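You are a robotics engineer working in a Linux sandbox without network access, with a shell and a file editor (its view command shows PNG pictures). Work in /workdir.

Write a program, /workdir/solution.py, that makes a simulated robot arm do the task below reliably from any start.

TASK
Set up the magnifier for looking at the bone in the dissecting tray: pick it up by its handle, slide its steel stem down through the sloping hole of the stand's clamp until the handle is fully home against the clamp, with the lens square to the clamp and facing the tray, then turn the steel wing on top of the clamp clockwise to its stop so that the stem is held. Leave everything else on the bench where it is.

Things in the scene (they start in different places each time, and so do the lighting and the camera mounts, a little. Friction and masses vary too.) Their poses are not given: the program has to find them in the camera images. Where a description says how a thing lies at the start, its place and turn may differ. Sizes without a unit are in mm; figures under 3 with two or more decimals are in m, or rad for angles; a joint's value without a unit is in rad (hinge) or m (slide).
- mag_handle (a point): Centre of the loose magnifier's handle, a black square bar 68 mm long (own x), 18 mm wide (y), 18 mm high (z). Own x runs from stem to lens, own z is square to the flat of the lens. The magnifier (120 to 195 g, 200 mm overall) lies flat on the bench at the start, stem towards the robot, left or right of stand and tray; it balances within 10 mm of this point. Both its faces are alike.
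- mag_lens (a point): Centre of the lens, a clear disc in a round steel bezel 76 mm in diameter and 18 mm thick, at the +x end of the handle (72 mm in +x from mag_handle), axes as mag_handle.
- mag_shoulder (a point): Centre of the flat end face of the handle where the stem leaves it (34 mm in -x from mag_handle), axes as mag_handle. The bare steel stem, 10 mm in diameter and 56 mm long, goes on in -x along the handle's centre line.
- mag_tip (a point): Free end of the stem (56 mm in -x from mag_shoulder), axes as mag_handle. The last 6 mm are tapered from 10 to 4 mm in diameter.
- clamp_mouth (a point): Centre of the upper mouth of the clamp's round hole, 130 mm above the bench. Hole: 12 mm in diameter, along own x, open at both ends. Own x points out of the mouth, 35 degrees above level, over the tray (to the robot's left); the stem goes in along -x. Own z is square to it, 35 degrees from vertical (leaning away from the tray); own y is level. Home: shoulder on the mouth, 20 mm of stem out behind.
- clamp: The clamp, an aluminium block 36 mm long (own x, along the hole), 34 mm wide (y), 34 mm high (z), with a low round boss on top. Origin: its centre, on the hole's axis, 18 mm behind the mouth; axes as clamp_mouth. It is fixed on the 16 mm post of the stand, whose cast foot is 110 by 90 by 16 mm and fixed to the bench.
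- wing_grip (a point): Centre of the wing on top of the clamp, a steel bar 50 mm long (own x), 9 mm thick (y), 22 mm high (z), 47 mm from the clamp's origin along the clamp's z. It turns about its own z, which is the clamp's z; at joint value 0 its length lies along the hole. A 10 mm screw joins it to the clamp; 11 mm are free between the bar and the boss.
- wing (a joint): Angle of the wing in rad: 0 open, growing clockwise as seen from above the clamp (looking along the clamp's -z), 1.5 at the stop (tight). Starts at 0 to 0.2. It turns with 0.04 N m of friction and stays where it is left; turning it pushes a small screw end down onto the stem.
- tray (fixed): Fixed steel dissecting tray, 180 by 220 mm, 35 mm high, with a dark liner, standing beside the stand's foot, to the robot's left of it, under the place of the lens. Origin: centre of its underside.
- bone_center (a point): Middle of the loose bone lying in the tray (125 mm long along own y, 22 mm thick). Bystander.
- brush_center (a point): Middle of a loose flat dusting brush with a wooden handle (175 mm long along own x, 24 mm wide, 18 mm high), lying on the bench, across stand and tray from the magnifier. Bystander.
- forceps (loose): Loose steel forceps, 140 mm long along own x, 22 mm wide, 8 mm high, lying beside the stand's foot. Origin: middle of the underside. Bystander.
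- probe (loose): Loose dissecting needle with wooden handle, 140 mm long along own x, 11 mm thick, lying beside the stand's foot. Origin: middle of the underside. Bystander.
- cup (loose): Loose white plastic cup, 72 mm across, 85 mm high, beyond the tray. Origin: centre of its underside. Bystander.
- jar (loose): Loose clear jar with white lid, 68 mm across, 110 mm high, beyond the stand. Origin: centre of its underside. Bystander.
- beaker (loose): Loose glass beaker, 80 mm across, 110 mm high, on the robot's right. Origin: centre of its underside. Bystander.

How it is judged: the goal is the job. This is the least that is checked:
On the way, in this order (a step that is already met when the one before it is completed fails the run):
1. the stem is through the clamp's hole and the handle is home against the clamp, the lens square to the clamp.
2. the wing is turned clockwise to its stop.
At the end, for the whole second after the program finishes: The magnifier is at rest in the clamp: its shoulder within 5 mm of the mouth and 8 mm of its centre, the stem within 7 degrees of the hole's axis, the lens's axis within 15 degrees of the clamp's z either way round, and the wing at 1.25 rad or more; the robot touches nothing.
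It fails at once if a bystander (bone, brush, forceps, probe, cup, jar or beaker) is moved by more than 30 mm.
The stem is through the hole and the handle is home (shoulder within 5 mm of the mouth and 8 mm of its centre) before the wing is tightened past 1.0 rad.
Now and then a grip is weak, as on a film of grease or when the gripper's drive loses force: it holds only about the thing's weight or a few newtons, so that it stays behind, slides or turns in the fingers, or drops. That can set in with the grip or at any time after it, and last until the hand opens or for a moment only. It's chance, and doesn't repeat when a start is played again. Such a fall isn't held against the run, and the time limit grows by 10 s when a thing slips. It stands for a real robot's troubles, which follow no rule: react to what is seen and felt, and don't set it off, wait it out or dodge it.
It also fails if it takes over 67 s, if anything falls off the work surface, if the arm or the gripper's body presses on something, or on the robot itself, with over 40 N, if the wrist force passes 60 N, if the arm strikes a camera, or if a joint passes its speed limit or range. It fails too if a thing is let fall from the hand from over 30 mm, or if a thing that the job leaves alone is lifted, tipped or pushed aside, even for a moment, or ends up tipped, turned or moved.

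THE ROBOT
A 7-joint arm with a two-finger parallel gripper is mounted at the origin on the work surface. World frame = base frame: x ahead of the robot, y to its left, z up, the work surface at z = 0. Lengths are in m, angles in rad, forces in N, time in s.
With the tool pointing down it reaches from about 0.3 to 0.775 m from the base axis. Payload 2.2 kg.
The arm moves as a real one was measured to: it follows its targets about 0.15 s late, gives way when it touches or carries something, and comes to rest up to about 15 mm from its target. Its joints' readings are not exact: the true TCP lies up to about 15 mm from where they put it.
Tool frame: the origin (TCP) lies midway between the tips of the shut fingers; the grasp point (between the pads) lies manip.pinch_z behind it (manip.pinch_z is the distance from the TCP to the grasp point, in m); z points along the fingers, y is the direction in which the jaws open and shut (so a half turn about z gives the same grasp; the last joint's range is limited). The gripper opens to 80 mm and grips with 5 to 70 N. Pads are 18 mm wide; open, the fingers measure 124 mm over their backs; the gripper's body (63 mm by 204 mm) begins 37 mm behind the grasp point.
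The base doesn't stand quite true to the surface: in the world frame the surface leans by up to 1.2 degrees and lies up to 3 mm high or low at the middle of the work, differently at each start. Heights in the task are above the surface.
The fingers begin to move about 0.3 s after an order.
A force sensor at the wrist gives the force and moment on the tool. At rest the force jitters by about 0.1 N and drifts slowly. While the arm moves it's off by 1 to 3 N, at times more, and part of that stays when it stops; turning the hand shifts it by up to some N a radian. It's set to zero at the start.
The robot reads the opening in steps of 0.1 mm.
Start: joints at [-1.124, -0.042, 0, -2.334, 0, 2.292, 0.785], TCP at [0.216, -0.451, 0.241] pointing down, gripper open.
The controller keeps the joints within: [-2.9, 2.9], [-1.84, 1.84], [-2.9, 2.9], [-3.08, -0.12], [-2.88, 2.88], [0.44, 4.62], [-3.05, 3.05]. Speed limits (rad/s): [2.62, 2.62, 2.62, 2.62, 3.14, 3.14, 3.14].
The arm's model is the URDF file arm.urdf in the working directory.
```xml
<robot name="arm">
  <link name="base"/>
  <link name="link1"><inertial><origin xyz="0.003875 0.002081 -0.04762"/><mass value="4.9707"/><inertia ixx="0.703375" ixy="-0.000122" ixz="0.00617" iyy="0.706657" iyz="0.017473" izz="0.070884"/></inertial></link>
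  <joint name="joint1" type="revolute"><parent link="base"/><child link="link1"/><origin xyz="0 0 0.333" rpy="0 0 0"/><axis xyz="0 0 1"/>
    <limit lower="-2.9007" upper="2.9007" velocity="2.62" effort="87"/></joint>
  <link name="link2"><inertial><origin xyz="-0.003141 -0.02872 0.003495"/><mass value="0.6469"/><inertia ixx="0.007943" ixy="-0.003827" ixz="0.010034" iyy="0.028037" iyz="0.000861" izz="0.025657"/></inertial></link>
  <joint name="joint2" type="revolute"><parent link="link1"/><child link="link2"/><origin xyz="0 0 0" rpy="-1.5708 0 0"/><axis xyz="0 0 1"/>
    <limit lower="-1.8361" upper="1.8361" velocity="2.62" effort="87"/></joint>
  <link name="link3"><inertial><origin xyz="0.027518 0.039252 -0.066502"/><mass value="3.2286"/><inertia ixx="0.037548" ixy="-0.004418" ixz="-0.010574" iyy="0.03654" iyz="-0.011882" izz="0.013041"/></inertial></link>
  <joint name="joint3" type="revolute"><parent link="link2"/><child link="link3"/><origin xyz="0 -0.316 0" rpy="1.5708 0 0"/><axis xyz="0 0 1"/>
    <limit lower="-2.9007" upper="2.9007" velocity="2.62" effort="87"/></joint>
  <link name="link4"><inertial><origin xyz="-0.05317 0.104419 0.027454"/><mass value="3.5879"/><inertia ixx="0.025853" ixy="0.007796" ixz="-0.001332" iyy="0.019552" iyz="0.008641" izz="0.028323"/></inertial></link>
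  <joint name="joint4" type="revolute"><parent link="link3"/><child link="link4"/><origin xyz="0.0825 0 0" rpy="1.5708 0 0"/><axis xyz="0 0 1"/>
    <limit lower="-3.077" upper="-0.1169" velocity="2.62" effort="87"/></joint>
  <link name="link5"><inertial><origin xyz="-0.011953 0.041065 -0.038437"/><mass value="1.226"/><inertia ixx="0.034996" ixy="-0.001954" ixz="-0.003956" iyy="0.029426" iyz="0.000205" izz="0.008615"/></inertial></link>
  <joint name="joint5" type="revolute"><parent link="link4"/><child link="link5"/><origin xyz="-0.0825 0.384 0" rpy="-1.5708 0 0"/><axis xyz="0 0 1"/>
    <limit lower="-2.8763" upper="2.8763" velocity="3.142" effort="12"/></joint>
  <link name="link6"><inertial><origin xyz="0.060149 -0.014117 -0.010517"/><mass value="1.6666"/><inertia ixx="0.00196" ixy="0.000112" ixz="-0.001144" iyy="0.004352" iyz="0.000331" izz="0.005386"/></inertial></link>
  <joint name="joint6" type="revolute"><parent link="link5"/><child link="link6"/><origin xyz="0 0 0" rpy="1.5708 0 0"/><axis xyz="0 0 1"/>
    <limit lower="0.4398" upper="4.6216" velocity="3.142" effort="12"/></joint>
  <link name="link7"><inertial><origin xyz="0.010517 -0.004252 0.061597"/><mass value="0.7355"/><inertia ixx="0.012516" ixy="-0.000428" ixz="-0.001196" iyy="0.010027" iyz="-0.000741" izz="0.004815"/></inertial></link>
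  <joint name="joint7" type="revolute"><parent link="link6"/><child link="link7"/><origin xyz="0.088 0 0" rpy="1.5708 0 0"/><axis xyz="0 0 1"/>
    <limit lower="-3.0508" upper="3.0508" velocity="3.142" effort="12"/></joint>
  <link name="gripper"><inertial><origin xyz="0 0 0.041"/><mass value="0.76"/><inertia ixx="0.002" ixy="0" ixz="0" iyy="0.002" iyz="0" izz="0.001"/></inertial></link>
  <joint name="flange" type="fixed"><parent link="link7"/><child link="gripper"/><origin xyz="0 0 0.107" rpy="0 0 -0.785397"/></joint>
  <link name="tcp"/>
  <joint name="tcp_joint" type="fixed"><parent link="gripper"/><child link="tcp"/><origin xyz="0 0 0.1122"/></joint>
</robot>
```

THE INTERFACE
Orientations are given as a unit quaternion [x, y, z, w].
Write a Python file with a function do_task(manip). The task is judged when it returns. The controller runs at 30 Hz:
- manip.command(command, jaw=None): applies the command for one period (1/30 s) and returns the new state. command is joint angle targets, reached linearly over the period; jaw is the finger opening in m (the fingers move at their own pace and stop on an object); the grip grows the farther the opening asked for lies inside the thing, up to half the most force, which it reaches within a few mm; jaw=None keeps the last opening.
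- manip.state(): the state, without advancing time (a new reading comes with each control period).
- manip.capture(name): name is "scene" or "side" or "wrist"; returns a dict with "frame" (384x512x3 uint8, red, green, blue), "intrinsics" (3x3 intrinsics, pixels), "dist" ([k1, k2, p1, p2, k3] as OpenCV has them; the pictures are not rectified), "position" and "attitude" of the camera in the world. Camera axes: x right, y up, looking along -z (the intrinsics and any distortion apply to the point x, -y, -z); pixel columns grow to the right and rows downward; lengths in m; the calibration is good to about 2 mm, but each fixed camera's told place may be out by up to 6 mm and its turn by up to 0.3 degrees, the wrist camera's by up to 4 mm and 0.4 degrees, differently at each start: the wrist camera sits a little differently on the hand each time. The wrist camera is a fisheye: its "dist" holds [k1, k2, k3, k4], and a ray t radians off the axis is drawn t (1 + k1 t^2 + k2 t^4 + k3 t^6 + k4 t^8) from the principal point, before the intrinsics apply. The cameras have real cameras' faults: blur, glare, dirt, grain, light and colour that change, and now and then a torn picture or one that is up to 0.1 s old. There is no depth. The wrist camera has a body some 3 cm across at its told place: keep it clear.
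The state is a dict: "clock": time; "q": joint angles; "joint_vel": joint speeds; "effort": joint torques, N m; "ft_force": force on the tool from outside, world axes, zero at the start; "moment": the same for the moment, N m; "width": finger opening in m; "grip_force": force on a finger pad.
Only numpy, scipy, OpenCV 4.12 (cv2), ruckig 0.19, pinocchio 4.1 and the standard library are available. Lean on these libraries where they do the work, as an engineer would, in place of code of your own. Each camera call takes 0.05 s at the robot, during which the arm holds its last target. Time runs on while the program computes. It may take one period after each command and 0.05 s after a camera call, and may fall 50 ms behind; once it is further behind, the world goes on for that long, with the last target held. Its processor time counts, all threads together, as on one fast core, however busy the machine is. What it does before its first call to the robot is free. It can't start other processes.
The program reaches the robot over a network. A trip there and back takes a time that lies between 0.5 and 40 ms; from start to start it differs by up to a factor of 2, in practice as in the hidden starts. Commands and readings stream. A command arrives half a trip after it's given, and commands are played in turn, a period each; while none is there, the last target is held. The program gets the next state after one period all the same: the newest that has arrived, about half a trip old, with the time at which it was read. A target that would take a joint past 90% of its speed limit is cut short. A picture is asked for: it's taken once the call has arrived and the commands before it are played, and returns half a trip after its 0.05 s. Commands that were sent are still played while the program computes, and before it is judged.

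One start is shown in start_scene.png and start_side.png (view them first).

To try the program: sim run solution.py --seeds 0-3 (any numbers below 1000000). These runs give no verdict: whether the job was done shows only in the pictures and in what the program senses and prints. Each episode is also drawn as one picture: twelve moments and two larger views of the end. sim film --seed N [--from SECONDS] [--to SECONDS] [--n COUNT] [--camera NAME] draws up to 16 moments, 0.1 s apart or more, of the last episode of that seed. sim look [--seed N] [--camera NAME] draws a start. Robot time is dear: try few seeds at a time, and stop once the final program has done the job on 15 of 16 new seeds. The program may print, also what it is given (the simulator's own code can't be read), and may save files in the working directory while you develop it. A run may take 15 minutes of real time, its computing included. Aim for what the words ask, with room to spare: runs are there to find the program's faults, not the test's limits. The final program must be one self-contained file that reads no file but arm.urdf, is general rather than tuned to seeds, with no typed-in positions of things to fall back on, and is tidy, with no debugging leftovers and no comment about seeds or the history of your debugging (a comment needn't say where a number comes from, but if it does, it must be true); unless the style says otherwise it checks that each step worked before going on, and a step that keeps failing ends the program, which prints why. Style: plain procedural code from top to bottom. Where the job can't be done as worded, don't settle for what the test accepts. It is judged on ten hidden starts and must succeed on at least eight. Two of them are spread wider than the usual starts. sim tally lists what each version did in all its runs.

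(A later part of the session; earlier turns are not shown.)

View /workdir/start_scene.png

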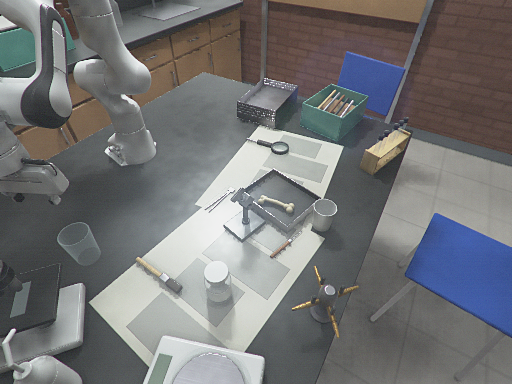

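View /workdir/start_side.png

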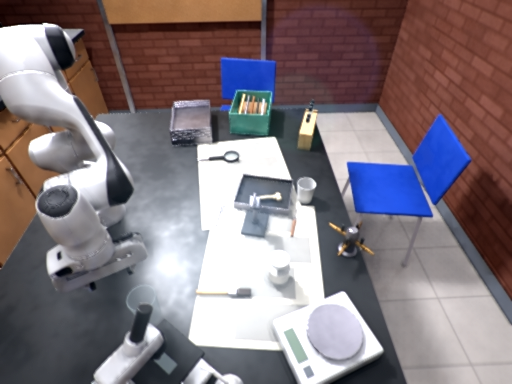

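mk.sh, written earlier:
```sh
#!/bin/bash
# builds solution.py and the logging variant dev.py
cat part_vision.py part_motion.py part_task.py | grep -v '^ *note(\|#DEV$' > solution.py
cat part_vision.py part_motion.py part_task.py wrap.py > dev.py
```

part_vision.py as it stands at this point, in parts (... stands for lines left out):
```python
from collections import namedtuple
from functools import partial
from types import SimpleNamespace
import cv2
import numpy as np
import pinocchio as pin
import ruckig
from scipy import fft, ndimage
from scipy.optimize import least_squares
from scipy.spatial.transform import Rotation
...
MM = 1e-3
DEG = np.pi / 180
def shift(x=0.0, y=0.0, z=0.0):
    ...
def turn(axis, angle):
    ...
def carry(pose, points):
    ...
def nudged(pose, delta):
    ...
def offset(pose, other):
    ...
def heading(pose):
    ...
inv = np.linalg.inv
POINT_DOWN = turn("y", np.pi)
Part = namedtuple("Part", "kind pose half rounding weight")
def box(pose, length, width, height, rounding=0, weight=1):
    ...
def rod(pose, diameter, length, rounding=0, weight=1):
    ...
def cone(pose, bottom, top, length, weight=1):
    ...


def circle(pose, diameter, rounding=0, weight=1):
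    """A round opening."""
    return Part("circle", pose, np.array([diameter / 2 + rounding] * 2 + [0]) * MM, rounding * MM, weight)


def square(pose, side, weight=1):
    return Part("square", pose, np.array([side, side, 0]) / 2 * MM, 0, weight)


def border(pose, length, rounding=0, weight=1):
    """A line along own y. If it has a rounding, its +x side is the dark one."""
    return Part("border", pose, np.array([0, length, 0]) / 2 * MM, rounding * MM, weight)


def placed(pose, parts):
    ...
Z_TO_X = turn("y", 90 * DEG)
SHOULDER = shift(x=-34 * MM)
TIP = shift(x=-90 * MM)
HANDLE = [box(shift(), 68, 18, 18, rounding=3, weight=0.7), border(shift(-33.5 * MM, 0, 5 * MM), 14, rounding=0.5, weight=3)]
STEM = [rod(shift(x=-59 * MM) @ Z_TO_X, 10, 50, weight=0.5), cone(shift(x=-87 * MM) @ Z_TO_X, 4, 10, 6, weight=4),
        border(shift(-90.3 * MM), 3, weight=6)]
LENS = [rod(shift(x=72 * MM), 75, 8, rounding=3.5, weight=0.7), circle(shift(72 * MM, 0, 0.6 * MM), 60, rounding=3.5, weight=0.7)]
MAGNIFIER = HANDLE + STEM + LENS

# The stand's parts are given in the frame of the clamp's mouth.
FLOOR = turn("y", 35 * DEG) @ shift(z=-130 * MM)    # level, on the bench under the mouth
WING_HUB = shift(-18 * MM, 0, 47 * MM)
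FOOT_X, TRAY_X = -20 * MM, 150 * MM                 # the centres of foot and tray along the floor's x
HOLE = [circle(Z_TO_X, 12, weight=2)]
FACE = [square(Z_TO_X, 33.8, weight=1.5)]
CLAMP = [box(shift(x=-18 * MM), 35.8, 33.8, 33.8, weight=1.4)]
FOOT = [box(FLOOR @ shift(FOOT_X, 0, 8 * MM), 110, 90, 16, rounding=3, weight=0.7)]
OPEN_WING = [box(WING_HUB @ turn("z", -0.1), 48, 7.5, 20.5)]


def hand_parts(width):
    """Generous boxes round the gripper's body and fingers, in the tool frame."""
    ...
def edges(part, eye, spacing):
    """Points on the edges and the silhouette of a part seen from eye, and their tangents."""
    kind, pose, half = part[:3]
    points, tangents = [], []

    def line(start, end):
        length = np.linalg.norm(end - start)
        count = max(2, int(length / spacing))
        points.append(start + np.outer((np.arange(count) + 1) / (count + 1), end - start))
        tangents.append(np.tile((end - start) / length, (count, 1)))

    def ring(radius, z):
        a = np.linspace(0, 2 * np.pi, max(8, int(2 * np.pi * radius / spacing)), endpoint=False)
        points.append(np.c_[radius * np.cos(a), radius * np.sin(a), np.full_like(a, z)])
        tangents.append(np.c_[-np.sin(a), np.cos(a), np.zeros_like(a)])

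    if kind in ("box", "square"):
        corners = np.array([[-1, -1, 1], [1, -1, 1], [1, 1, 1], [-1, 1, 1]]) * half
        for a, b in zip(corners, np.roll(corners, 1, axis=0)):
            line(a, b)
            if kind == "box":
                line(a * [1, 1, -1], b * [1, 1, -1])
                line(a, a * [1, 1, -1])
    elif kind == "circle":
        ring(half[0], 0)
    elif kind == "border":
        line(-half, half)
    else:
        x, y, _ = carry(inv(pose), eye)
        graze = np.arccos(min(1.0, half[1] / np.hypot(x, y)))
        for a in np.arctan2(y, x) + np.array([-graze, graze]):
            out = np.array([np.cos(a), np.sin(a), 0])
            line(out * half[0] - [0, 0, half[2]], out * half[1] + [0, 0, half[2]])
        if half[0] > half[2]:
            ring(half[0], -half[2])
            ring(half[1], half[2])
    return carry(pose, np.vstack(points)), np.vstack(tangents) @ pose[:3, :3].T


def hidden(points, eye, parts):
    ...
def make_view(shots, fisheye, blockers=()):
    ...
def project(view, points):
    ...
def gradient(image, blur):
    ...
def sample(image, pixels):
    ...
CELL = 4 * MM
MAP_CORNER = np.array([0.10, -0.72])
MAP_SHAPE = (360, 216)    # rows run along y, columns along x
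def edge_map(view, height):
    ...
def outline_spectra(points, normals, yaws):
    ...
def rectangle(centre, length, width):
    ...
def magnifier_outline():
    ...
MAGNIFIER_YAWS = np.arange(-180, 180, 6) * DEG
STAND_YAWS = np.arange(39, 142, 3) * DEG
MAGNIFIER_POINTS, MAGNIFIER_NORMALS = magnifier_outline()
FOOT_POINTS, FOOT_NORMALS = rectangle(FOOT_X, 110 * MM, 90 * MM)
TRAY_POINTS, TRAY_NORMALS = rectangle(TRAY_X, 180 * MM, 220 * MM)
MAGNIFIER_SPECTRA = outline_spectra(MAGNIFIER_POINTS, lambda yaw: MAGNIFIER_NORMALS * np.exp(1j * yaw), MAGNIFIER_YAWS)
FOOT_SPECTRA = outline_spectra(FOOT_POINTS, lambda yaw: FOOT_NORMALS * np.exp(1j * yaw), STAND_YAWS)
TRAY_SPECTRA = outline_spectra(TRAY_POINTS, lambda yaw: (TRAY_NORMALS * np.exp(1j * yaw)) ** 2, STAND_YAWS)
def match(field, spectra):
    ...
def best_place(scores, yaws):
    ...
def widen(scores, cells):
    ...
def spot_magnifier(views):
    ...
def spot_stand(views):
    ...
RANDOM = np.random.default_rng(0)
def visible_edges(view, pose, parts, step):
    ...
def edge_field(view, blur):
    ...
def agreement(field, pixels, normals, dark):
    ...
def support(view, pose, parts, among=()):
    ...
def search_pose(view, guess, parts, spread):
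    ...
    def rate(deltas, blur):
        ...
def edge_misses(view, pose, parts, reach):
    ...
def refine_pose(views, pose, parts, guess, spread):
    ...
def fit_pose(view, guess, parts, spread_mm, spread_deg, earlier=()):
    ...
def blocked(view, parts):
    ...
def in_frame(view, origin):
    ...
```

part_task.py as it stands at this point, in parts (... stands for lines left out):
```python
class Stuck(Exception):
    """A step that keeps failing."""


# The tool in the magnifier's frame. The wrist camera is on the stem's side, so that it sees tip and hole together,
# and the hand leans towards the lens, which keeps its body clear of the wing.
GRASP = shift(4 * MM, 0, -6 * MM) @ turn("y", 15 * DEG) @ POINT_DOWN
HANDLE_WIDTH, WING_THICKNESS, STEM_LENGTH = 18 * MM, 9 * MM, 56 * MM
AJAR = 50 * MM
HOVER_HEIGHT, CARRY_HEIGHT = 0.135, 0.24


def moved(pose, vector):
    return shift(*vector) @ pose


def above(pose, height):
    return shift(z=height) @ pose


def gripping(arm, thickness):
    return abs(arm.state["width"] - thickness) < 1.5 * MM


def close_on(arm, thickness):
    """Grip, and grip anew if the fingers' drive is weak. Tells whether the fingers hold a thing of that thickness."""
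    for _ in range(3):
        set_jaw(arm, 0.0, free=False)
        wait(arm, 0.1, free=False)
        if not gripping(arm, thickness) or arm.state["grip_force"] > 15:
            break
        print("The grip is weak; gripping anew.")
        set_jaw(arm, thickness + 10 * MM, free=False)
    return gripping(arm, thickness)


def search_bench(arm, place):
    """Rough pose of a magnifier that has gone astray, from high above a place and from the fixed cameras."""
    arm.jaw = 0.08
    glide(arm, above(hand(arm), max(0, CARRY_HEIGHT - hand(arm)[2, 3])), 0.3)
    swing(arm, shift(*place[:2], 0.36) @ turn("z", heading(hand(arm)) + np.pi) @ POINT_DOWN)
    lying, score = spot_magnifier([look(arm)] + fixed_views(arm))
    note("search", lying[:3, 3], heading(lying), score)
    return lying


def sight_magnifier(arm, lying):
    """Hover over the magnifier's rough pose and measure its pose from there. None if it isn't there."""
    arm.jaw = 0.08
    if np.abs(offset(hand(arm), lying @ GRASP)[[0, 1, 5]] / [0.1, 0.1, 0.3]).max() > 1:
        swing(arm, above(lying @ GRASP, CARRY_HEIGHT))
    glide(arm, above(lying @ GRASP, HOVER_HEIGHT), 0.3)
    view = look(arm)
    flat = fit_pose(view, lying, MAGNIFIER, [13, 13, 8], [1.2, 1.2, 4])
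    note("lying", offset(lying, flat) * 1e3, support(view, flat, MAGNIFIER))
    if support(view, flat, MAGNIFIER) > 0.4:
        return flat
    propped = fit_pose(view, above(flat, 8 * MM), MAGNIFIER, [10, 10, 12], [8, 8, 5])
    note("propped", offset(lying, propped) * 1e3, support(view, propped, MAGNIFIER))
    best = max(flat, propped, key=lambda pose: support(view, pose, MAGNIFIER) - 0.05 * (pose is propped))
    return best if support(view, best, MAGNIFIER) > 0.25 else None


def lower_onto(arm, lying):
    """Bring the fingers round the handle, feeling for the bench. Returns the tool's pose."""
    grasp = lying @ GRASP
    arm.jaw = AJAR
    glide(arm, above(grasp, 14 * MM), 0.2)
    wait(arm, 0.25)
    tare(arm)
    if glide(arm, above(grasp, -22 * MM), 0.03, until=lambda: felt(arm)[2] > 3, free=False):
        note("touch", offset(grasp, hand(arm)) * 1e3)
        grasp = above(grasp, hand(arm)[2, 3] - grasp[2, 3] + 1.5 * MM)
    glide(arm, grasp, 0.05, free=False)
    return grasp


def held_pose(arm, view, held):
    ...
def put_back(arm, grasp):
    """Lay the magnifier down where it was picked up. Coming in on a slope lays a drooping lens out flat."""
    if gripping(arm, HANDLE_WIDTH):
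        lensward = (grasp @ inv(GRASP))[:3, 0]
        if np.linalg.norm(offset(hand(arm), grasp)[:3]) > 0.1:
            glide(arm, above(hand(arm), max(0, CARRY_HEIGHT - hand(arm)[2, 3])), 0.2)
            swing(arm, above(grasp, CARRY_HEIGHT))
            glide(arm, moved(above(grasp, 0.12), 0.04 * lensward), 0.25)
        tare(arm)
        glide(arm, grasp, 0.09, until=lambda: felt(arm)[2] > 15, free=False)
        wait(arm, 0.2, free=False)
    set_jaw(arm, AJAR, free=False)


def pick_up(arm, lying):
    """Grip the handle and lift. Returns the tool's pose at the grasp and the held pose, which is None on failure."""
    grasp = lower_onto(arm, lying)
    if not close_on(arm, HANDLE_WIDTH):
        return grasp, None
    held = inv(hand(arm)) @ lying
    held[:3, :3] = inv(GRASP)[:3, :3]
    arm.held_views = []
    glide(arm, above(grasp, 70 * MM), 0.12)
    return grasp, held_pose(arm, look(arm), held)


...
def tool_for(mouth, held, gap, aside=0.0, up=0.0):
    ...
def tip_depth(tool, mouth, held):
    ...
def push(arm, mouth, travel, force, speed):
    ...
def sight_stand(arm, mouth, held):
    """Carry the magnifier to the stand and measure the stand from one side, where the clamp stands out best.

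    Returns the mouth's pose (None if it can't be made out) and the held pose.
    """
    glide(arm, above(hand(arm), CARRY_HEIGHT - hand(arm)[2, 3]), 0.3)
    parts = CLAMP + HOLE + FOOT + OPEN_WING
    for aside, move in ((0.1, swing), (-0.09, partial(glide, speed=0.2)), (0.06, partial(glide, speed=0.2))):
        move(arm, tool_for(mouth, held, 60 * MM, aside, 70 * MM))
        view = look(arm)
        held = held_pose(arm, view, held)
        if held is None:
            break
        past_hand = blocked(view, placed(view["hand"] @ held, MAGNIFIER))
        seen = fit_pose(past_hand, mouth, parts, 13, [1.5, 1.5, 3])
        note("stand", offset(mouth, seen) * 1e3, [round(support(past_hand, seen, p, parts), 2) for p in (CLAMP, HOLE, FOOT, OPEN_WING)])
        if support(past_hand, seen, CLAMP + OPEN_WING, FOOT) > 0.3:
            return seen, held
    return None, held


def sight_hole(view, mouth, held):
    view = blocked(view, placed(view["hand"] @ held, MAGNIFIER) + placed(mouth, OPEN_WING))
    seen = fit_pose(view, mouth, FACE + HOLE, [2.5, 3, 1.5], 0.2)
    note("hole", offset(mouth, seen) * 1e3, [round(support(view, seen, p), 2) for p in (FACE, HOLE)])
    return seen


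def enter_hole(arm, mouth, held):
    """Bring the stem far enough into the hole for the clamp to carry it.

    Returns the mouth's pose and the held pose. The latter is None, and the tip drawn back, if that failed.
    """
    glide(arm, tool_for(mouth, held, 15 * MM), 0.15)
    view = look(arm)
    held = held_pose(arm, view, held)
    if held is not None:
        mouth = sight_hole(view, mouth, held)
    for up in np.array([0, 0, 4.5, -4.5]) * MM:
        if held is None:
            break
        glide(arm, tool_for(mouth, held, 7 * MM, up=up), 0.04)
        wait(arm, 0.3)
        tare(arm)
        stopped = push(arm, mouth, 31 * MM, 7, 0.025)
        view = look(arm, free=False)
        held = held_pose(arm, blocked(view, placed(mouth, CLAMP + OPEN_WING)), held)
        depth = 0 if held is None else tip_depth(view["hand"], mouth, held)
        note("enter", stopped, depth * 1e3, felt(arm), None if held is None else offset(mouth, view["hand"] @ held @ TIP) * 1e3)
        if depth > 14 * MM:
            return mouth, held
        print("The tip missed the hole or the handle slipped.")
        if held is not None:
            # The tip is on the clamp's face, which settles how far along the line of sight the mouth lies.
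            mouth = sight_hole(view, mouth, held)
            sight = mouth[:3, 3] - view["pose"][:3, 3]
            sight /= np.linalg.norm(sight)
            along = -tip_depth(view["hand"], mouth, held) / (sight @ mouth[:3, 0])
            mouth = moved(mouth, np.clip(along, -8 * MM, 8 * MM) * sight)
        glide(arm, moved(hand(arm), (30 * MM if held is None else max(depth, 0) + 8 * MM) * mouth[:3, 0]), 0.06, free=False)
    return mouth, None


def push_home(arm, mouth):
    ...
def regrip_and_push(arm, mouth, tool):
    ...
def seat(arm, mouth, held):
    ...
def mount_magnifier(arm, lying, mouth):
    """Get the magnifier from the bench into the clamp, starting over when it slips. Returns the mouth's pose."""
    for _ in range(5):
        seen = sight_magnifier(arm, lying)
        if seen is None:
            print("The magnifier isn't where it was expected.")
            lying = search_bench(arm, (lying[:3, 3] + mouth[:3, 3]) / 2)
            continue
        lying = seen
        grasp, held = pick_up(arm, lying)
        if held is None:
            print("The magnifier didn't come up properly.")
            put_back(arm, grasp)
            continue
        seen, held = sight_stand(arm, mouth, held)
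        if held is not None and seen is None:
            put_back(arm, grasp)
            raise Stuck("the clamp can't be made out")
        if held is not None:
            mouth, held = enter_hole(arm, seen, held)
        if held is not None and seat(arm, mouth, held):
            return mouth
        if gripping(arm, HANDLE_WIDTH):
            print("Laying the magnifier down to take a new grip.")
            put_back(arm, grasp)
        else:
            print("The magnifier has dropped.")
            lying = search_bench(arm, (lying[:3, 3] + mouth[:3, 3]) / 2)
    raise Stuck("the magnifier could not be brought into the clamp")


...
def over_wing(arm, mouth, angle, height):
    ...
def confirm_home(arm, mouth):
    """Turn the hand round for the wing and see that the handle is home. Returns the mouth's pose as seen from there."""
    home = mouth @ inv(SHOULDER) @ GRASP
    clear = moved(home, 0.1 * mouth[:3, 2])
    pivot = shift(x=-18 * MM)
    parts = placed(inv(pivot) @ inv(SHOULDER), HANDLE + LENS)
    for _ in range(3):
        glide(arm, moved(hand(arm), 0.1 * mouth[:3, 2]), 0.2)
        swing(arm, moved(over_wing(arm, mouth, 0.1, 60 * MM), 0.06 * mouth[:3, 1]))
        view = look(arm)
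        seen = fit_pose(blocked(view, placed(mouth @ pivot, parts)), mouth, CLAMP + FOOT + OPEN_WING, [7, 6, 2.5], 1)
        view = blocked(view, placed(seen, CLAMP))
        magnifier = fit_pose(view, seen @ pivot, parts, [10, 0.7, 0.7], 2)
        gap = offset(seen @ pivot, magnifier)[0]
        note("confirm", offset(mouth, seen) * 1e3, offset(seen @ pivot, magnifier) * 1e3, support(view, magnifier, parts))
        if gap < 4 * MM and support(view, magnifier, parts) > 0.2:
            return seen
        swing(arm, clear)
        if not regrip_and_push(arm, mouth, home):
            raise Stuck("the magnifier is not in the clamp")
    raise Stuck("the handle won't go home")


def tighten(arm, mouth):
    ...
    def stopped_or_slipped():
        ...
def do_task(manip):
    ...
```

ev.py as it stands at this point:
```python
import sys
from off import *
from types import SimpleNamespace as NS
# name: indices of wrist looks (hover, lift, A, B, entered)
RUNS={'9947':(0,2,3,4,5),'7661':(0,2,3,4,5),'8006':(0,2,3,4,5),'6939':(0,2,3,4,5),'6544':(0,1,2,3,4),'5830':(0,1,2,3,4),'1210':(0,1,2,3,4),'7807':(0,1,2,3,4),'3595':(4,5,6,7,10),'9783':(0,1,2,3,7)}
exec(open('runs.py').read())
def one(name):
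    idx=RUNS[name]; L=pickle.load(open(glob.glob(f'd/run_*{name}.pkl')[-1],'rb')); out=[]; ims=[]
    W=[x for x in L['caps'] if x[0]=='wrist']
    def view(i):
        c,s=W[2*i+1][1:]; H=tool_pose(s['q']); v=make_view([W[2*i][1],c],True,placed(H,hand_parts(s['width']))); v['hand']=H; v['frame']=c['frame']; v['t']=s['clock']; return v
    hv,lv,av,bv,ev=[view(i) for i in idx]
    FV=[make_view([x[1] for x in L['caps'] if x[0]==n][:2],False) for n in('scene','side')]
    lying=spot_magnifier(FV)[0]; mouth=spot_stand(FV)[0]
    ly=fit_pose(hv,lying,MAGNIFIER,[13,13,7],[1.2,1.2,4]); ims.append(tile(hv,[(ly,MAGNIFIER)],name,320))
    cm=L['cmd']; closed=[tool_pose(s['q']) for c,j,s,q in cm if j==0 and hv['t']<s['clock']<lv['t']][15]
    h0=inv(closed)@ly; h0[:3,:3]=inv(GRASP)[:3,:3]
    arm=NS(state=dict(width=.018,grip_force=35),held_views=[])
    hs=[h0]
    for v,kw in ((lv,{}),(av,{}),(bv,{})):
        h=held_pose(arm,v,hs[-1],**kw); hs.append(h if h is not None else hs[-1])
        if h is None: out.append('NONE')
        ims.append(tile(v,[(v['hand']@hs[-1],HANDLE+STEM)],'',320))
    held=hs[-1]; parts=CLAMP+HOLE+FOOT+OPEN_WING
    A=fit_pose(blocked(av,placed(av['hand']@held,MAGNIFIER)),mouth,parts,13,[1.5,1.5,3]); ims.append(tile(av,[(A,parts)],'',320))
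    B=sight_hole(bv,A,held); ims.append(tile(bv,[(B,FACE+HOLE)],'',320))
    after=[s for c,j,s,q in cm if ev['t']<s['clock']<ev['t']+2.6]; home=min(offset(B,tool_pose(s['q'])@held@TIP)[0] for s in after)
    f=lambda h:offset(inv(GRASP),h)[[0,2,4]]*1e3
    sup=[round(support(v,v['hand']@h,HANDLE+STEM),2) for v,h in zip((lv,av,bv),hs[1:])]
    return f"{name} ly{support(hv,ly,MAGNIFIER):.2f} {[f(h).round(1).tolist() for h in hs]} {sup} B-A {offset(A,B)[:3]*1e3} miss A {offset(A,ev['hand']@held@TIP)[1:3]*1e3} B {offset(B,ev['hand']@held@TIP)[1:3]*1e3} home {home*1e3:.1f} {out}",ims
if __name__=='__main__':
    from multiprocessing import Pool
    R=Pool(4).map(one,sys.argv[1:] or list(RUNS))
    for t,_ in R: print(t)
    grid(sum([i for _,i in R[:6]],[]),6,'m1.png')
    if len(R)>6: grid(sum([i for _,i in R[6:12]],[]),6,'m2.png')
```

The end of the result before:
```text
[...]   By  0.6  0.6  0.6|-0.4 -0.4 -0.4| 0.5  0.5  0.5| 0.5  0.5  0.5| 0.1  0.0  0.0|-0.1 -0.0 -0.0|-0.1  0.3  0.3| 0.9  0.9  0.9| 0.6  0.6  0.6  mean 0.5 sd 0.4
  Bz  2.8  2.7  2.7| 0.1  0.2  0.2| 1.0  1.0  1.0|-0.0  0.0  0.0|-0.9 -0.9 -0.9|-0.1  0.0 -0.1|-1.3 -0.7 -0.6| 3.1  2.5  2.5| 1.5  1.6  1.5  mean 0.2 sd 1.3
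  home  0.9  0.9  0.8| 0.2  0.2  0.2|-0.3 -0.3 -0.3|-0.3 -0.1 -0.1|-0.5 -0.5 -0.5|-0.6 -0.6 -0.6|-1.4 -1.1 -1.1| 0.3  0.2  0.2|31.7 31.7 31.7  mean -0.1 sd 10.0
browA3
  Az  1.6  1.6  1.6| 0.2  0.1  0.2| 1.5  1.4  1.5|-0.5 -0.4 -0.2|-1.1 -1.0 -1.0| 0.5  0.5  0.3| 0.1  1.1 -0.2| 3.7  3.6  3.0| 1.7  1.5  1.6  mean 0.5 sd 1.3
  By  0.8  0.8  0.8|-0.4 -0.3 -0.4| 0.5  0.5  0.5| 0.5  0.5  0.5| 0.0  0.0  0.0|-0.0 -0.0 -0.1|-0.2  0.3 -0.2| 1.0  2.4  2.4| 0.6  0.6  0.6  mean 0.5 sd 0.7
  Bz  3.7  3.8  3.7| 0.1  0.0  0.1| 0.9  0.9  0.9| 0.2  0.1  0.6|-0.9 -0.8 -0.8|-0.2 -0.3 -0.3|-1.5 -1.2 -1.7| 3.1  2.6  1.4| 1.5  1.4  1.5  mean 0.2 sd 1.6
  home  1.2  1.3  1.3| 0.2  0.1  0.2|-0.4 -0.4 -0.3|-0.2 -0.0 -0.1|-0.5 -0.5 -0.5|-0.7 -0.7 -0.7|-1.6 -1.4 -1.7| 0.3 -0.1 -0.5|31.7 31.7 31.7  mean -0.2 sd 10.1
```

```bash
cd /workdir; python3 - <<'EOF'
s=open('part_vision.py').read()
s=s.replace('''def square(pose, side, weight=1):
    return Part("square", pose, np.array([side, side, 0]) / 2 * MM, 0, weight)


''','')
s=s.replace('''HOLE = [circle(Z_TO_X, 12, weight=2)]
FACE = [square(Z_TO_X, 33.8, weight=1.5)]
''','''# The hole, dark under its upper rim, and the lower side of the glint on the face's top edge.
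FACE_MARKS = [circle(Z_TO_X, 12, weight=2), border(shift(z=5 * MM) @ Z_TO_X, 7, rounding=0.01, weight=4),
              border(shift(z=15.5 * MM) @ Z_TO_X, 30, rounding=0.01, weight=2)]
FACE_EDGES = [border(turn("x", side * 90 * DEG) @ shift(z=-16.8 * MM), 32, weight=1.5) for side in (-1, 0, 1)]
''')
s=s.replace('''    if kind in ("box", "square"):''','''    if kind == "box":''').replace('''            if kind == "box":
                line(a * [1, 1, -1], b * [1, 1, -1])
                line(a, a * [1, 1, -1])
''','''            line(a * [1, 1, -1], b * [1, 1, -1])
            line(a, a * [1, 1, -1])
''')
open('part_vision.py','w').write(s)

s=open('part_task.py').read()
a=s.index('def search_bench'); b=s.index('def lower_onto')
s=s[:a]+'''def search_bench(arm, lying, mouth):
    """Rough pose of a magnifier lost on its way to the stand, from high above that way and from the fixed cameras."""
    arm.jaw = 0.08
    rise(arm, 0.3)
    for share in (0.5, 0.9, 0.1):
        x, y, _ = lying[:3, 3] + share * (carry(mouth, np.array([0.1, 0, 0])) - lying[:3, 3])
        swing(arm, shift(min(x, 0.55), y, 0.36) @ turn("z", heading(hand(arm)) + np.pi) @ POINT_DOWN)
        found, score = spot_magnifier([look(arm)] + fixed_views(arm))
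        note("search", found[:3, 3], heading(found), score)
        if score > 0.25:
            return found
    raise Stuck("the magnifier can't be found")


def sight_magnifier(arm, lying, mouth, fallen):
    """Hover over the magnifier's rough pose and measure its pose from there. None if it isn't there."""
    x, y, _ = carry(inv(lying), carry(mouth, np.array([-0.03, 0, 0.02])))
    if -0.1 < x < 0.1 and abs(y) < 0.125:
        raise Stuck("the magnifier lies too close to the stand for the hand")
    arm.jaw = 0.08
    if np.abs(offset(hand(arm), lying @ GRASP)[[0, 1, 5]] / [0.1, 0.1, 0.3]).max() > 1:
        rise(arm, 0.3)
        swing(arm, above(lying @ GRASP, CARRY_HEIGHT))
    glide(arm, above(lying @ GRASP, HOVER_HEIGHT), 0.3)
    view = look(arm)
    seen = fit_pose(view, lying, MAGNIFIER, [13, 13, 7], [1.2, 1.2, 4])
    note("lying", offset(lying, seen) * 1e3, support(view, seen, MAGNIFIER))
    if fallen:
        propped = fit_pose(view, above(seen, 8 * MM), MAGNIFIER, [10, 10, 12], [8, 8, 5])
        note("propped", offset(lying, propped) * 1e3, support(view, propped, MAGNIFIER))
        if support(view, propped, MAGNIFIER) > support(view, seen, MAGNIFIER) + 0.1:
            seen = propped
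    return seen if support(view, seen, MAGNIFIER) > 0.2 else None


'''+s[b:]
s=s.replace('''def gripping(''','''def rise(arm, speed):
    """Straight up to where the hand and what it carries clear everything on the bench."""
    if hand(arm)[2, 3] < CARRY_HEIGHT - 0.02:
        glide(arm, above(hand(arm), CARRY_HEIGHT - hand(arm)[2, 3]), speed)


def gripping(''')
s=s.replace("            glide(arm, above(hand(arm), max(0, CARRY_HEIGHT - hand(arm)[2, 3])), 0.2)\n","            rise(arm, 0.2)\n")
s=s.replace("    glide(arm, above(hand(arm), CARRY_HEIGHT - hand(arm)[2, 3]), 0.3)\n    parts = CLAMP + HOLE + FOOT + OPEN_WING","    rise(arm, 0.25)\n    parts = CLAMP + FACE_MARKS + FOOT + OPEN_WING")
s=s.replace("(CLAMP, HOLE, FOOT, OPEN_WING)","(CLAMP, FACE_MARKS, FOOT, OPEN_WING)")
s=s.replace("FACE + HOLE, [2.5, 3, 1.5], 0.2)","FACE_MARKS + FACE_EDGES, [2.5, 3, 1.8], 0.2)").replace("(FACE, HOLE)","(FACE_MARKS, FACE_EDGES)")
s=s.replace("            mouth = sight_hole(view, mouth, held)\n            sight =","            sight =")
s=s.replace("along = -tip_depth(view[\"hand\"], mouth, held) / (sight @ mouth[:3, 0])\n            mouth = moved(mouth, np.clip(along, -8 * MM, 8 * MM) * sight)","mouth = moved(mouth, np.clip(-depth / (sight @ mouth[:3, 0]), -8 * MM, 8 * MM) * sight)")
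s=s.replace("above(grasp, -22 * MM)","above(grasp, -25 * MM)")
s=s.replace('''    return grasp, held_pose(arm, look(arm), held)''','''    view = look(arm)
    return grasp, held_pose(arm, view, held) if arm.state["grip_force"] > FIRM_GRIP else None''').replace('arm.state["grip_force"] > 15','arm.state["grip_force"] > FIRM_GRIP').replace("AJAR = 50 * MM\n","AJAR = 50 * MM\nFIRM_GRIP = 15\n")
s=s.replace('''    for _ in range(5):
        seen = sight_magnifier(arm, lying)
''','''    fallen = False
    for _ in range(5):
        seen = sight_magnifier(arm, lying, mouth, fallen)
''').replace("lying = search_bench(arm, (lying[:3, 3] + mouth[:3, 3]) / 2)","lying, fallen = search_bench(arm, lying, mouth), True")
s=s.replace("[7, 6, 2.5], 1)","[9, 7, 2.5], 1)")
open('part_task.py','w').write(s)
s=open('ev.py').read().replace("CLAMP+HOLE+FOOT","CLAMP+FACE_MARKS+FOOT").replace("FACE+HOLE","FACE_MARKS+FACE_EDGES"); open('ev.py','w').write(s)
EOF
./mk.sh; sim run dev.py --seeds 13-20 | grep -v drawn
```

```text
seed 13: ran (35.73 s, 1.27 s of it while the program computed)
  peaks (forces smoothed over 0.04 s; joint_speed as a share of its limit): {'wrist_N': 15.25, 'joint_speed': 0.64}
  printed:
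    [  0.0] rough [ 0.41 -0.32  0.01] 0.105 0.664 [ 0.62 -0.09  0.13] 1.309 0.487
    [  4.2] lying [  9.19  -6.07   3.29  -0.84  -1.35 -30.52] 0.427
    [  6.6] touch [-0.97 -0.61  1.23  0.49  0.22  0.  ]
    [  9.2] held [ -1.33   1.05  -0.47   0.16 -43.63 -11.77] 0.47 [ -1.31   1.01   0.68   0.22 -62.22 -13.65] 0.5 34.87
    [ 14.2] held [-1.61  1.06  0.72  0.28 -1.65 -2.48] 0.59 [-1.25  1.1   1.14  0.44 15.32 -1.55] 0.62 34.87
    [ 14.2] stand [ 10.22 -11.47   4.28 -10.4   15.55   2.56] [0.54, 0.22, 0.27, 0.54]
    [ 16.2] held [-1.47  1.19  1.14  0.65 13.   -0.36] 0.51 [-1.43  1.2   1.02  0.8  23.64 -0.62] 0.51 34.87
    [ 16.2] hole [ 1.67  2.85  0.58 -0.17 -0.06 -0.08] [0.41, 0.41]
    [ 19.2] held [-1.36  1.22  1.22  1.2  16.12  0.07] 0.44 [-1.2   1.23  0.95  1.35 10.28  0.25] 0.44 34.874
    [ 19.2] enter False 23.592 [-0.13 -0.02  0.15] [-23.59  -0.5   -0.26  -0.12   1.62   0.4 ]
    [ 21.3] push True [38.16 -0.9  -8.09] [-1.83 11.11 11.34]
    [ 22.7] depth 57.422
    [ 26.2] confirm [-6.69  0.72 -0.2  -4.12  3.33 -1.06] [ -3.9   -0.01  -0.16   5.28  60.21 -12.45] 0.418
    [ 31.6] wing True 1.558 0.01 [-2.04  0.02  1.02] [ 0.66  1.17 -6.71]
    [ 34.2] The magnifier is home and the wing is tight.
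    log d/run_23439_6086.pkl
seed 14: ran (34.98 s, 1.36 s of it while the program computed)
  peaks (forces smoothed over 0.04 s; joint_speed as a share of its limit): {'wrist_N': 16.72, 'joint_speed': 0.64}
  printed:
    [  0.0] rough [0.55 0.23 0.01] 0.105 0.606 [ 0.6  -0.07  0.13] 1.571 0.563
    [  4.1] lying [ 21.19   2.18   2.59  -0.68  -2.11 -89.21] 0.36
    [  6.4] touch [-0.7  -0.89  0.27  4.71 -1.46  1.1 ]
    [  9.0] held [ -4.38   0.57  -1.25   0.3  -21.22  -3.68] 0.67 [ -4.4    0.54  -1.18   0.58 -25.21  -4.13] 0.68 34.98
    [ 13.5] held [ -4.47   0.62  -1.09   0.75 -22.99  -2.52] 0.55 [ -4.53   0.7    0.03   0.89 -32.12  -0.94] 0.56 34.98
    [ 13.5] stand [  1.61  -9.85  13.75  -9.77  20.83 -47.91] [0.59, 0.36, 0.41, 0.56]
    [ 15.5] held [ -4.51   0.68  -0.81   1.35 -25.11  -1.68] 0.38 [ -4.58   0.7    0.07   1.44 -34.64  -1.08] 0.39 34.98
    [ 15.5] hole [ 2.17  0.45 -0.92 -0.16  0.22  0.05] [0.32, 0.34]
    [ 18.5] held [ -4.5    0.67  -0.58   1.94 -27.49  -1.7 ] 0.3 [ -4.46   0.65  -0.31   1.99 -33.69  -2.36] 0.3 34.98
    [ 18.5] enter False 23.373 [-0.19  0.54 -0.48] [-23.37   0.45  -0.69   5.32   2.41  -0.94]
    [ 20.6] push True [40.47 -0.12 -7.81] [-5.01 11.5  11.39]
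    [ 22.0] depth 57.937
    [ 25.5] confirm [-11.16   4.47  -0.69   2.32   7.72   0.91] [-3.48  0.09 -0.17 10.8  53.47 21.3 ] 0.347
    [ 30.7] wing True 1.504 0.01 [-0.32  0.08  1.93] [ 2.84  3.24 -6.5 ]
    [ 33.4] The magnifier is home and the wing is tight.
    log d/run_23438_2509.pkl
seed 15: ran (35.4 s, 1.42 s of it while the program computed)
  peaks (forces smoothed over 0.04 s; joint_speed as a share of its limit): {'wrist_N': 14.26, 'joint_speed': 0.64}
  printed:
    [  0.0] rough [0.41 0.32 0.01] 0.419 0.527 [ 0.44 -0.03  0.13] 1.257 0.533
    [  4.2] lying [ 17.22  -4.26   2.08  -0.33  -3.17 -85.23] 0.443
    [  6.4] touch [ 0.26 -0.83 -3.61  4.21 -0.92  1.5 ]
    [  9.0] held [-6.65 -4.41 -2.18  0.12  9.46 -4.21] 0.64 [-6.61 -4.45 -0.98  0.17 -0.84 -5.99] 0.64 34.991
    [ 13.6] held [-6.69 -4.38 -1.77  0.29 12.64 -5.46] 0.58 [-6.68 -4.28 -0.36  0.37  1.57 -4.74] 0.58 34.991
    [ 13.6] stand [  1.27 -11.4    4.9  -26.17 -15.77   2.14] [0.43, 0.45, 0.42, 0.52]
    [ 15.6] held [-6.66 -4.33 -1.41  0.56  8.73 -4.38] 0.46 [-6.5  -4.27 -0.2   0.59 -7.   -3.72] 0.47 34.992
    [ 15.6] hole [-1.03  3.52  0.81 -0.21 -0.04 -0.13] [0.35, 0.29]
    [ 18.7] held [-6.62 -4.32 -1.02  0.82  4.52 -4.22] 0.5 [-6.46 -4.35 -0.49  0.79 -8.68 -3.63] 0.51 34.991
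    [ 18.7] enter False 23.58 [-0.23  0.05  0.01] [-23.58   0.18   0.44  -1.18  -5.14   0.65]
    [ 20.8] push True [43.71  4.71 -5.29] [ 1.79 11.09  7.75]
    [ 22.2] depth 56.987
    [ 25.8] confirm [-7.11 11.78  0.03  4.01 13.67 -7.69] [ -3.43  -0.04   0.04  -0.55 -11.54 -10.92] 0.265
    [ 31.1] wing True 1.552 0.01 [ 1.66  0.41 -0.09] [ 2.03 -0.71 -7.13]
    [ 33.9] The magnifier is home and the wing is tight.
    log d/run_23441_4265.pkl
seed 16: stopped at 42.13 s: the program stopped with an error, or used up its computing time (42.13 s, 1.62 s of it while the program computed)
  peaks (forces smoothed over 0.04 s; joint_speed as a share of its limit): {'wrist_N': 15.84, 'joint_speed': 0.9}
  printed:
    Traceback (most recent call last):
      File "/workdir/dev.py", line 1014, in do_task
        pickle.dump(_LOG, open(name, 'wb')); _print('log', name)
        ~~~~~~~~~~~^^^^^^^^^^^^^^^^^^^^^^^^
    OSError: [Errno 27] File too large
    [  0.0] rough [ 0.42 -0.22  0.01] 0.733 0.602 [ 0.55 -0.05  0.13] 1.309 0.58
    [  3.7] lying [  2.61  -9.4    4.97  -0.45  -3.   -60.4 ] 0.311
    [  5.9] touch [   2.31   -1.78   -4.44   -3.29   -4.55 -130.58]
    [  8.6] held [  3.    -1.31  -6.52   0.13 -14.19   4.03] 0.46 [  2.97  -1.36  -5.88   0.3  -22.48   4.16] 0.47 34.974
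    [ 12.8] held [  3.08  -1.26  -6.47   0.39 -15.6    1.02] 0.49 [ 2.41 -1.3  -5.21  0.47 55.38  3.01] 0.56 34.975
    [ 12.8] stand [  7.27  -9.58  11.25 -10.52  15.09  21.53] [0.59, 0.28, 0.58, 0.52]
    [ 15.0] held [  3.21  -1.25  -6.33   0.72 -17.83   3.34] 0.36 [ 2.49 -1.25 -5.42  0.72 61.18  2.6 ] 0.38 34.975
    [ 15.0] hole [ 0.59  3.23  0.55 -0.   -0.35  0.03] [0.33, 0.19]
    [ 17.4] held [  3.26  -1.22  -6.18   1.06 -19.75   2.14] 0.34 [  3.41  -1.24  -5.8    1.17 -13.38   1.65] 0.36 34.972
    [ 17.4] enter True -0.017 [1.09 6.66 5.77] [  0.02  -0.08  -0.65  -2.41 -17.64  -0.1 ]
    [ 17.4] The tip missed the hole or the handle slipped.
    [ 20.2] held [  3.28  -1.23  -5.98   1.57 -20.62   1.08] 0.34 [   4.19   -1.25   -6.27    1.66 -122.83    1.19] 0.33 34.972
    [ 20.2] enter True -0.115 [1.09 6.67 5.89] [  0.11  -0.49  -0.55  -3.12 -11.    -1.36]
    [ 20.2] The tip missed the hole or the handle slipped.
    [ 23.1] held [  3.35  -1.25  -5.82   2.23 -24.48   0.52] 0.33 [   4.17   -1.25   -6.26    2.32 -147.63    0.5 ] 0.27 34.972
    [ 23.1] enter True 0.044 [0.81 6.81 5.89] [ -0.04  -0.55   4.15  -3.68 -14.56  -1.11]
    [ 23.1] The tip missed the hole or the handle slipped.
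    [ 26.8] held [  3.37  -1.31  -5.37   2.95 -24.54   2.21] 0.31 [ 3.13 -1.35 -5.08  2.98  6.37  2.48] 0.31 34.975
    [ 26.8] enter False 23.043 [ 0.22  0.83 -0.66] [-23.04   0.2   -6.3    1.16   2.8    0.06]
    [ 28.9] push True [34.19  1.1  -6.97] [-1.66 11.96 11.98]
    [ 30.4] depth 56.412
    [ 34.0] confirm [-11.59   5.56  -0.1    9.01  14.83  -0.96] [-7.23  0.13 -0.03 -1.75  2.14 26.06] 0.263
    [ 39.2] wing True 1.522 0.01 [-1.75  0.66  0.58] [ 3.52  2.68 -7.02]
    [ 41.9] The magnifier is home and the wing is tight.
seed 17: stopped at 35.29 s: the program stopped with an error, or used up its computing time (35.29 s, 1.54 s of it while the program computed)
  peaks (forces smoothed over 0.04 s; joint_speed as a share of its limit): {'wrist_N': 16.37, 'joint_speed': 0.64}
  printed:
    Traceback (most recent call last):
      File "/workdir/dev.py", line 1014, in do_task
        pickle.dump(_LOG, open(name, 'wb')); _print('log', name)
        ~~~~~~~~~~~^^^^^^^^^^^^^^^^^^^^^^^^
    OSError: [Errno 27] File too large
    [  0.0] rough [0.57 0.19 0.01] -0.733 0.626 [ 0.49 -0.18  0.13] 1.361 0.466
    [  3.7] lying [ 16.2    3.08   5.19   0.33  -4.02 -46.44] 0.524
    [  5.8] touch [ 0.24 -0.08 -3.6   1.25 -1.72  0.3 ]
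    [  8.4] held [-5.99 -1.29 -1.36  0.41 26.47 -1.7 ] 0.67 [-5.92 -1.34  0.14  0.83 10.9  -2.52] 0.68 34.835
    [ 12.5] held [-5.79 -1.37 -1.    1.03 25.09 -3.34] 0.68 [-5.56 -1.41  0.67  1.25  2.52 -5.01] 0.71 34.836
    [ 12.5] stand [ -1.89  -3.06   8.52 -25.73   2.22 -10.26] [0.45, 0.41, 0.39, 0.66]
    [ 14.6] held [-5.66 -1.38 -0.51  1.92 24.04 -3.79] 0.54 [-5.54 -1.34  0.62  2.12 19.68 -4.5 ] 0.55 34.836
    [ 14.6] hole [ 2.86  2.28 -0.31 -0.07 -0.09 -0.07] [0.44, 0.34]
    [ 16.8] held [ -8.72  -1.28  -1.01   2.81 -21.48  -0.21] 0.48 [-9.14 -1.12 -1.05  3.01 -8.01 -4.9 ] 0.53 35.02
    [ 16.8] enter True 0.626 [-0.23  6.17  6.59] [ -0.63  -1.13  -5.21  -5.69 -56.63   2.67]
    [ 16.8] The tip missed the hole or the handle slipped.
    [ 20.2] held [ -9.04  -1.25  -0.98   3.96 -34.08   0.87] 0.61 [ -9.12  -1.22  -1.2    4.14 -20.42  -0.57] 0.61 35.0
    [ 20.2] enter False 23.371 [-0.13 -0.22 -0.06] [-23.37   0.3   -0.5   -0.31  -9.33   1.48]
    [ 22.2] push True [47.65  0.37 -4.63] [-3.18 12.25 11.43]
    [ 23.7] depth 55.315
    [ 27.2] confirm [-1.39  6.78 -0.03 -1.42  5.88 -6.74] [-3.93  0.03 -0.1  -4.3  19.85 -1.58] 0.529
    [ 32.4] wing True 1.53 0.01 [ 0.11  0.07 -0.11] [-0.68 -3.09 -6.84]
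    [ 35.1] The magnifier is home and the wing is tight.
seed 18: stopped at 35.28 s: the program stopped with an error, or used up its computing time (35.28 s, 1.57 s of it while the program computed)
  peaks (forces smoothed over 0.04 s; joint_speed as a share of its limit): {'wrist_N': 16.02, 'joint_speed': 0.64}
  printed:
    Traceback (most recent call last):
      File "/workdir/dev.py", line 1014, in do_task
        pickle.dump(_LOG, open(name, 'wb')); _print('log', name)
        ~~~~~~~~~~~^^^^^^^^^^^^^^^^^^^^^^^^
    OSError: [Errno 27] File too large
    [  0.0] rough [0.5  0.34 0.01] -0.105 0.574 [ 0.47 -0.16  0.13] 1.257 0.494
    [  3.7] lying [ 18.6   -6.21   7.04  -1.59  -1.53 -34.89] 0.421
    [  6.0] touch [-0.87 -0.49  0.41  4.48 -3.31  0.84]
    [  8.6] held [-2.28  0.08  1.02  0.3  16.05 -4.48] 0.6 [ -4.98   0.03   1.42   0.44 -42.31  -3.52] 0.61 34.999
    [ 13.0] held [ -4.44   0.07   0.52   0.73 -17.72  -4.31] 0.57 [ -4.57   0.14   1.65   0.96 -36.04  -3.99] 0.58 35.0
    [ 13.0] stand [ -3.58   0.02  14.63 -25.25   4.38  14.44] [0.21, 0.14, 0.34, 0.36]
    [ 15.1] held [ -4.86   0.08   0.68   1.43 -30.48  -3.98] 0.55 [ -5.     0.15   1.55   1.68 -42.64  -4.12] 0.55 35.0
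    [ 15.1] stand [ -3.23   0.75  14.66 -29.92   8.4   -1.22] [0.35, 0.48, 0.39, 0.27]
    [ 17.0] held [ -4.88   0.12   1.07   2.24 -35.32  -3.45] 0.38 [ -4.81   0.16   1.5    2.28 -38.34  -3.27] 0.38 34.999
    [ 17.0] hole [ 2.13  0.56 -0.15 -0.05 -0.01 -0.03] [0.25, 0.27]
    [ 20.0] held [ -4.87   0.13   1.41   3.07 -38.88  -3.29] 0.32 [ -4.78   0.12   1.59   3.06 -43.28  -3.32] 0.32 35.0
    [ 20.0] enter False 23.968 [-0.32  0.08 -0.3 ] [-23.97  -0.23   0.22   0.6   -2.53   1.02]
    [ 22.1] push True [41.29 -0.29 -7.86] [-0.48 12.07 11.03]
    [ 23.5] depth 57.411
    [ 27.1] confirm [-13.1    5.6   -0.49  -5.41   9.58  -1.93] [ -3.12   0.04  -0.05  -2.7    5.97 -10.43] 0.383
    [ 32.4] wing True 1.549 0.01 [-1.66  1.33  2.12] [ 3.86  3.23 -7.  ]
    [ 35.1] The magnifier is home and the wing is tight.
seed 19: ran (34.3 s, 1.32 s of it while the program computed)
  peaks (forces smoothed over 0.04 s; joint_speed as a share of its limit): {'wrist_N': 10.25, 'joint_speed': 0.64}
  printed:
    [  0.0] rough [0.49 0.17 0.01] 0.0 0.622 [ 0.44 -0.19  0.13] 1.257 0.466
    [  3.8] lying [ 17.71  -3.68   1.58  -0.11  -2.   -76.87] 0.438
    [  6.0] touch [-0.01 -0.8  -2.99  3.79 -1.    1.34]
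    [  8.6] held [-4.69 -2.61 -2.84  0.28 -7.42 -6.12] 0.72 [ -4.69  -2.66  -2.11   0.49 -16.21  -7.02] 0.73 34.978
    [ 13.1] held [-4.7  -2.62 -2.54  0.69 -7.39 -7.38] 0.55 [ -4.69  -2.5   -1.15   0.9  -14.71  -8.88] 0.55 34.979
    [ 13.1] stand [ -3.01  -6.68   7.47 -18.21  -0.84 -38.54] [0.57, 0.33, 0.3, 0.61]
    [ 15.1] held [-4.7  -2.6  -2.19  1.17 -9.98 -7.96] 0.37 [ -4.73  -2.52  -1.35   1.23 -17.4   -8.82] 0.36 34.978
    [ 15.1] hole [ 2.59  1.98  0.23 -0.14 -0.35 -0.06] [0.29, 0.43]
    [ 18.1] held [ -4.72  -2.59  -1.88   1.63 -13.58  -7.91] 0.37 [ -4.93  -2.62  -1.78   1.65 -22.09  -7.51] 0.38 34.978
    [ 18.1] enter False 23.147 [ 0.24  0.01 -0.22] [-23.15   0.3   -0.47   0.32  -4.11   0.46]
    [ 20.0] push True [41.62  3.11 -6.13] [-1.27  8.77  6.8 ]
    [ 21.3] depth 57.066
    [ 24.9] confirm [-9.28 10.14 -1.01  0.45  4.78  2.56] [-3.66 -0.01 -0.02 -1.92 11.36  4.45] 0.325
    [ 30.1] wing True 1.506 0.01 [-1.2   0.43  1.67] [ 2.53  0.05 -6.85]
    [ 32.7] The magnifier is home and the wing is tight.
    log d/run_23499_6486.pkl
seed 20: ran (53.83 s, 1.7 s of it while the program computed)
  peaks (forces smoothed over 0.04 s; joint_speed as a share of its limit): {'wrist_N': 17.43, 'joint_speed': 0.64}
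  printed:
    [  0.0] rough [ 0.43 -0.36  0.01] 0.314 0.663 [ 0.57 -0.21  0.13] 1.414 0.542
    [  3.6] lying [  1.19 -11.45   4.88  -1.62  -3.21 -56.71] 0.433
    [  5.8] touch [ 1.08 -0.75 -5.49  0.27  0.21  0.28]
    [  8.4] held [ 0.22 -0.7  -4.84 -0.06  8.99 14.66] 0.57 [  2.44  -0.24  -3.11  -0.85 123.09   6.08] 0.63 34.577
    [ 11.6] held [ 0.45 -0.09 -5.08  0.27 -3.19  1.64] 0.46 [  0.56  -0.06  -5.     0.38 -11.91   0.74] 0.46 34.58
    [ 11.6] stand [ -1.74  -4.21  14.51 -31.42  29.35   5.36] [0.53, 0.2, 0.62, 0.35]
    [ 13.7] held [-0.3  -0.19 -3.34  0.56 45.18  9.33] 0.47 [-0.08 -0.13 -2.39  0.66 41.99  8.55] 0.5 34.58
    [ 13.7] hole [ 2.61  1.53  0.2  -0.07 -0.26  0.13] [0.38, 0.41]
    [ 16.7] held [-0.19 -0.18 -2.76  1.03 47.57  9.54] 0.44 [-0.14 -0.21 -2.32  1.18 40.79  9.17] 0.44 34.575
    [ 16.7] enter False 23.772 [-0.25  0.32 -0.49] [-23.77   0.5   -0.18   0.52   1.72  -2.09]
    [ 18.8] push True [37.18  1.64 -6.08] [-3.72 14.4   9.12]
    [ 20.2] depth 57.196
    [ 23.7] confirm [-5.82  6.37 -0.02  0.98 13.2  -6.62] [-4.01  0.08 -0.1  -2.03 24.09  5.64] 0.183
    [ 26.3] The handle may not be home; pushing again.
    [ 29.5] push True [42.97 -0.08 -5.58] [-4.49 12.36 11.1 ]
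    [ 34.5] confirm [-5.83  6.34 -0.12  1.95 13.1  -5.8 ] [-4.08  0.07 -0.09 -4.02 23.82  4.72] 0.156
    [ 37.1] The handle may not be home; pushing again.
    [ 40.3] push True [42.95 -0.13 -5.51] [-4.62 12.38 11.25]
    [ 45.2] confirm [-6.02  6.24 -0.14  1.55 13.41 -6.51] [-3.88  0.06 -0.09 -4.03 23.37  4.77] 0.139
    [ 47.8] The handle may not be home; pushing again.
    [ 51.0] push True [42.95 -0.11 -5.58] [-4.88 12.52 11.32]
    [ 52.5] Stopped: the handle won't go home.
    log d/run_23556_3621.pkl
8 run
```

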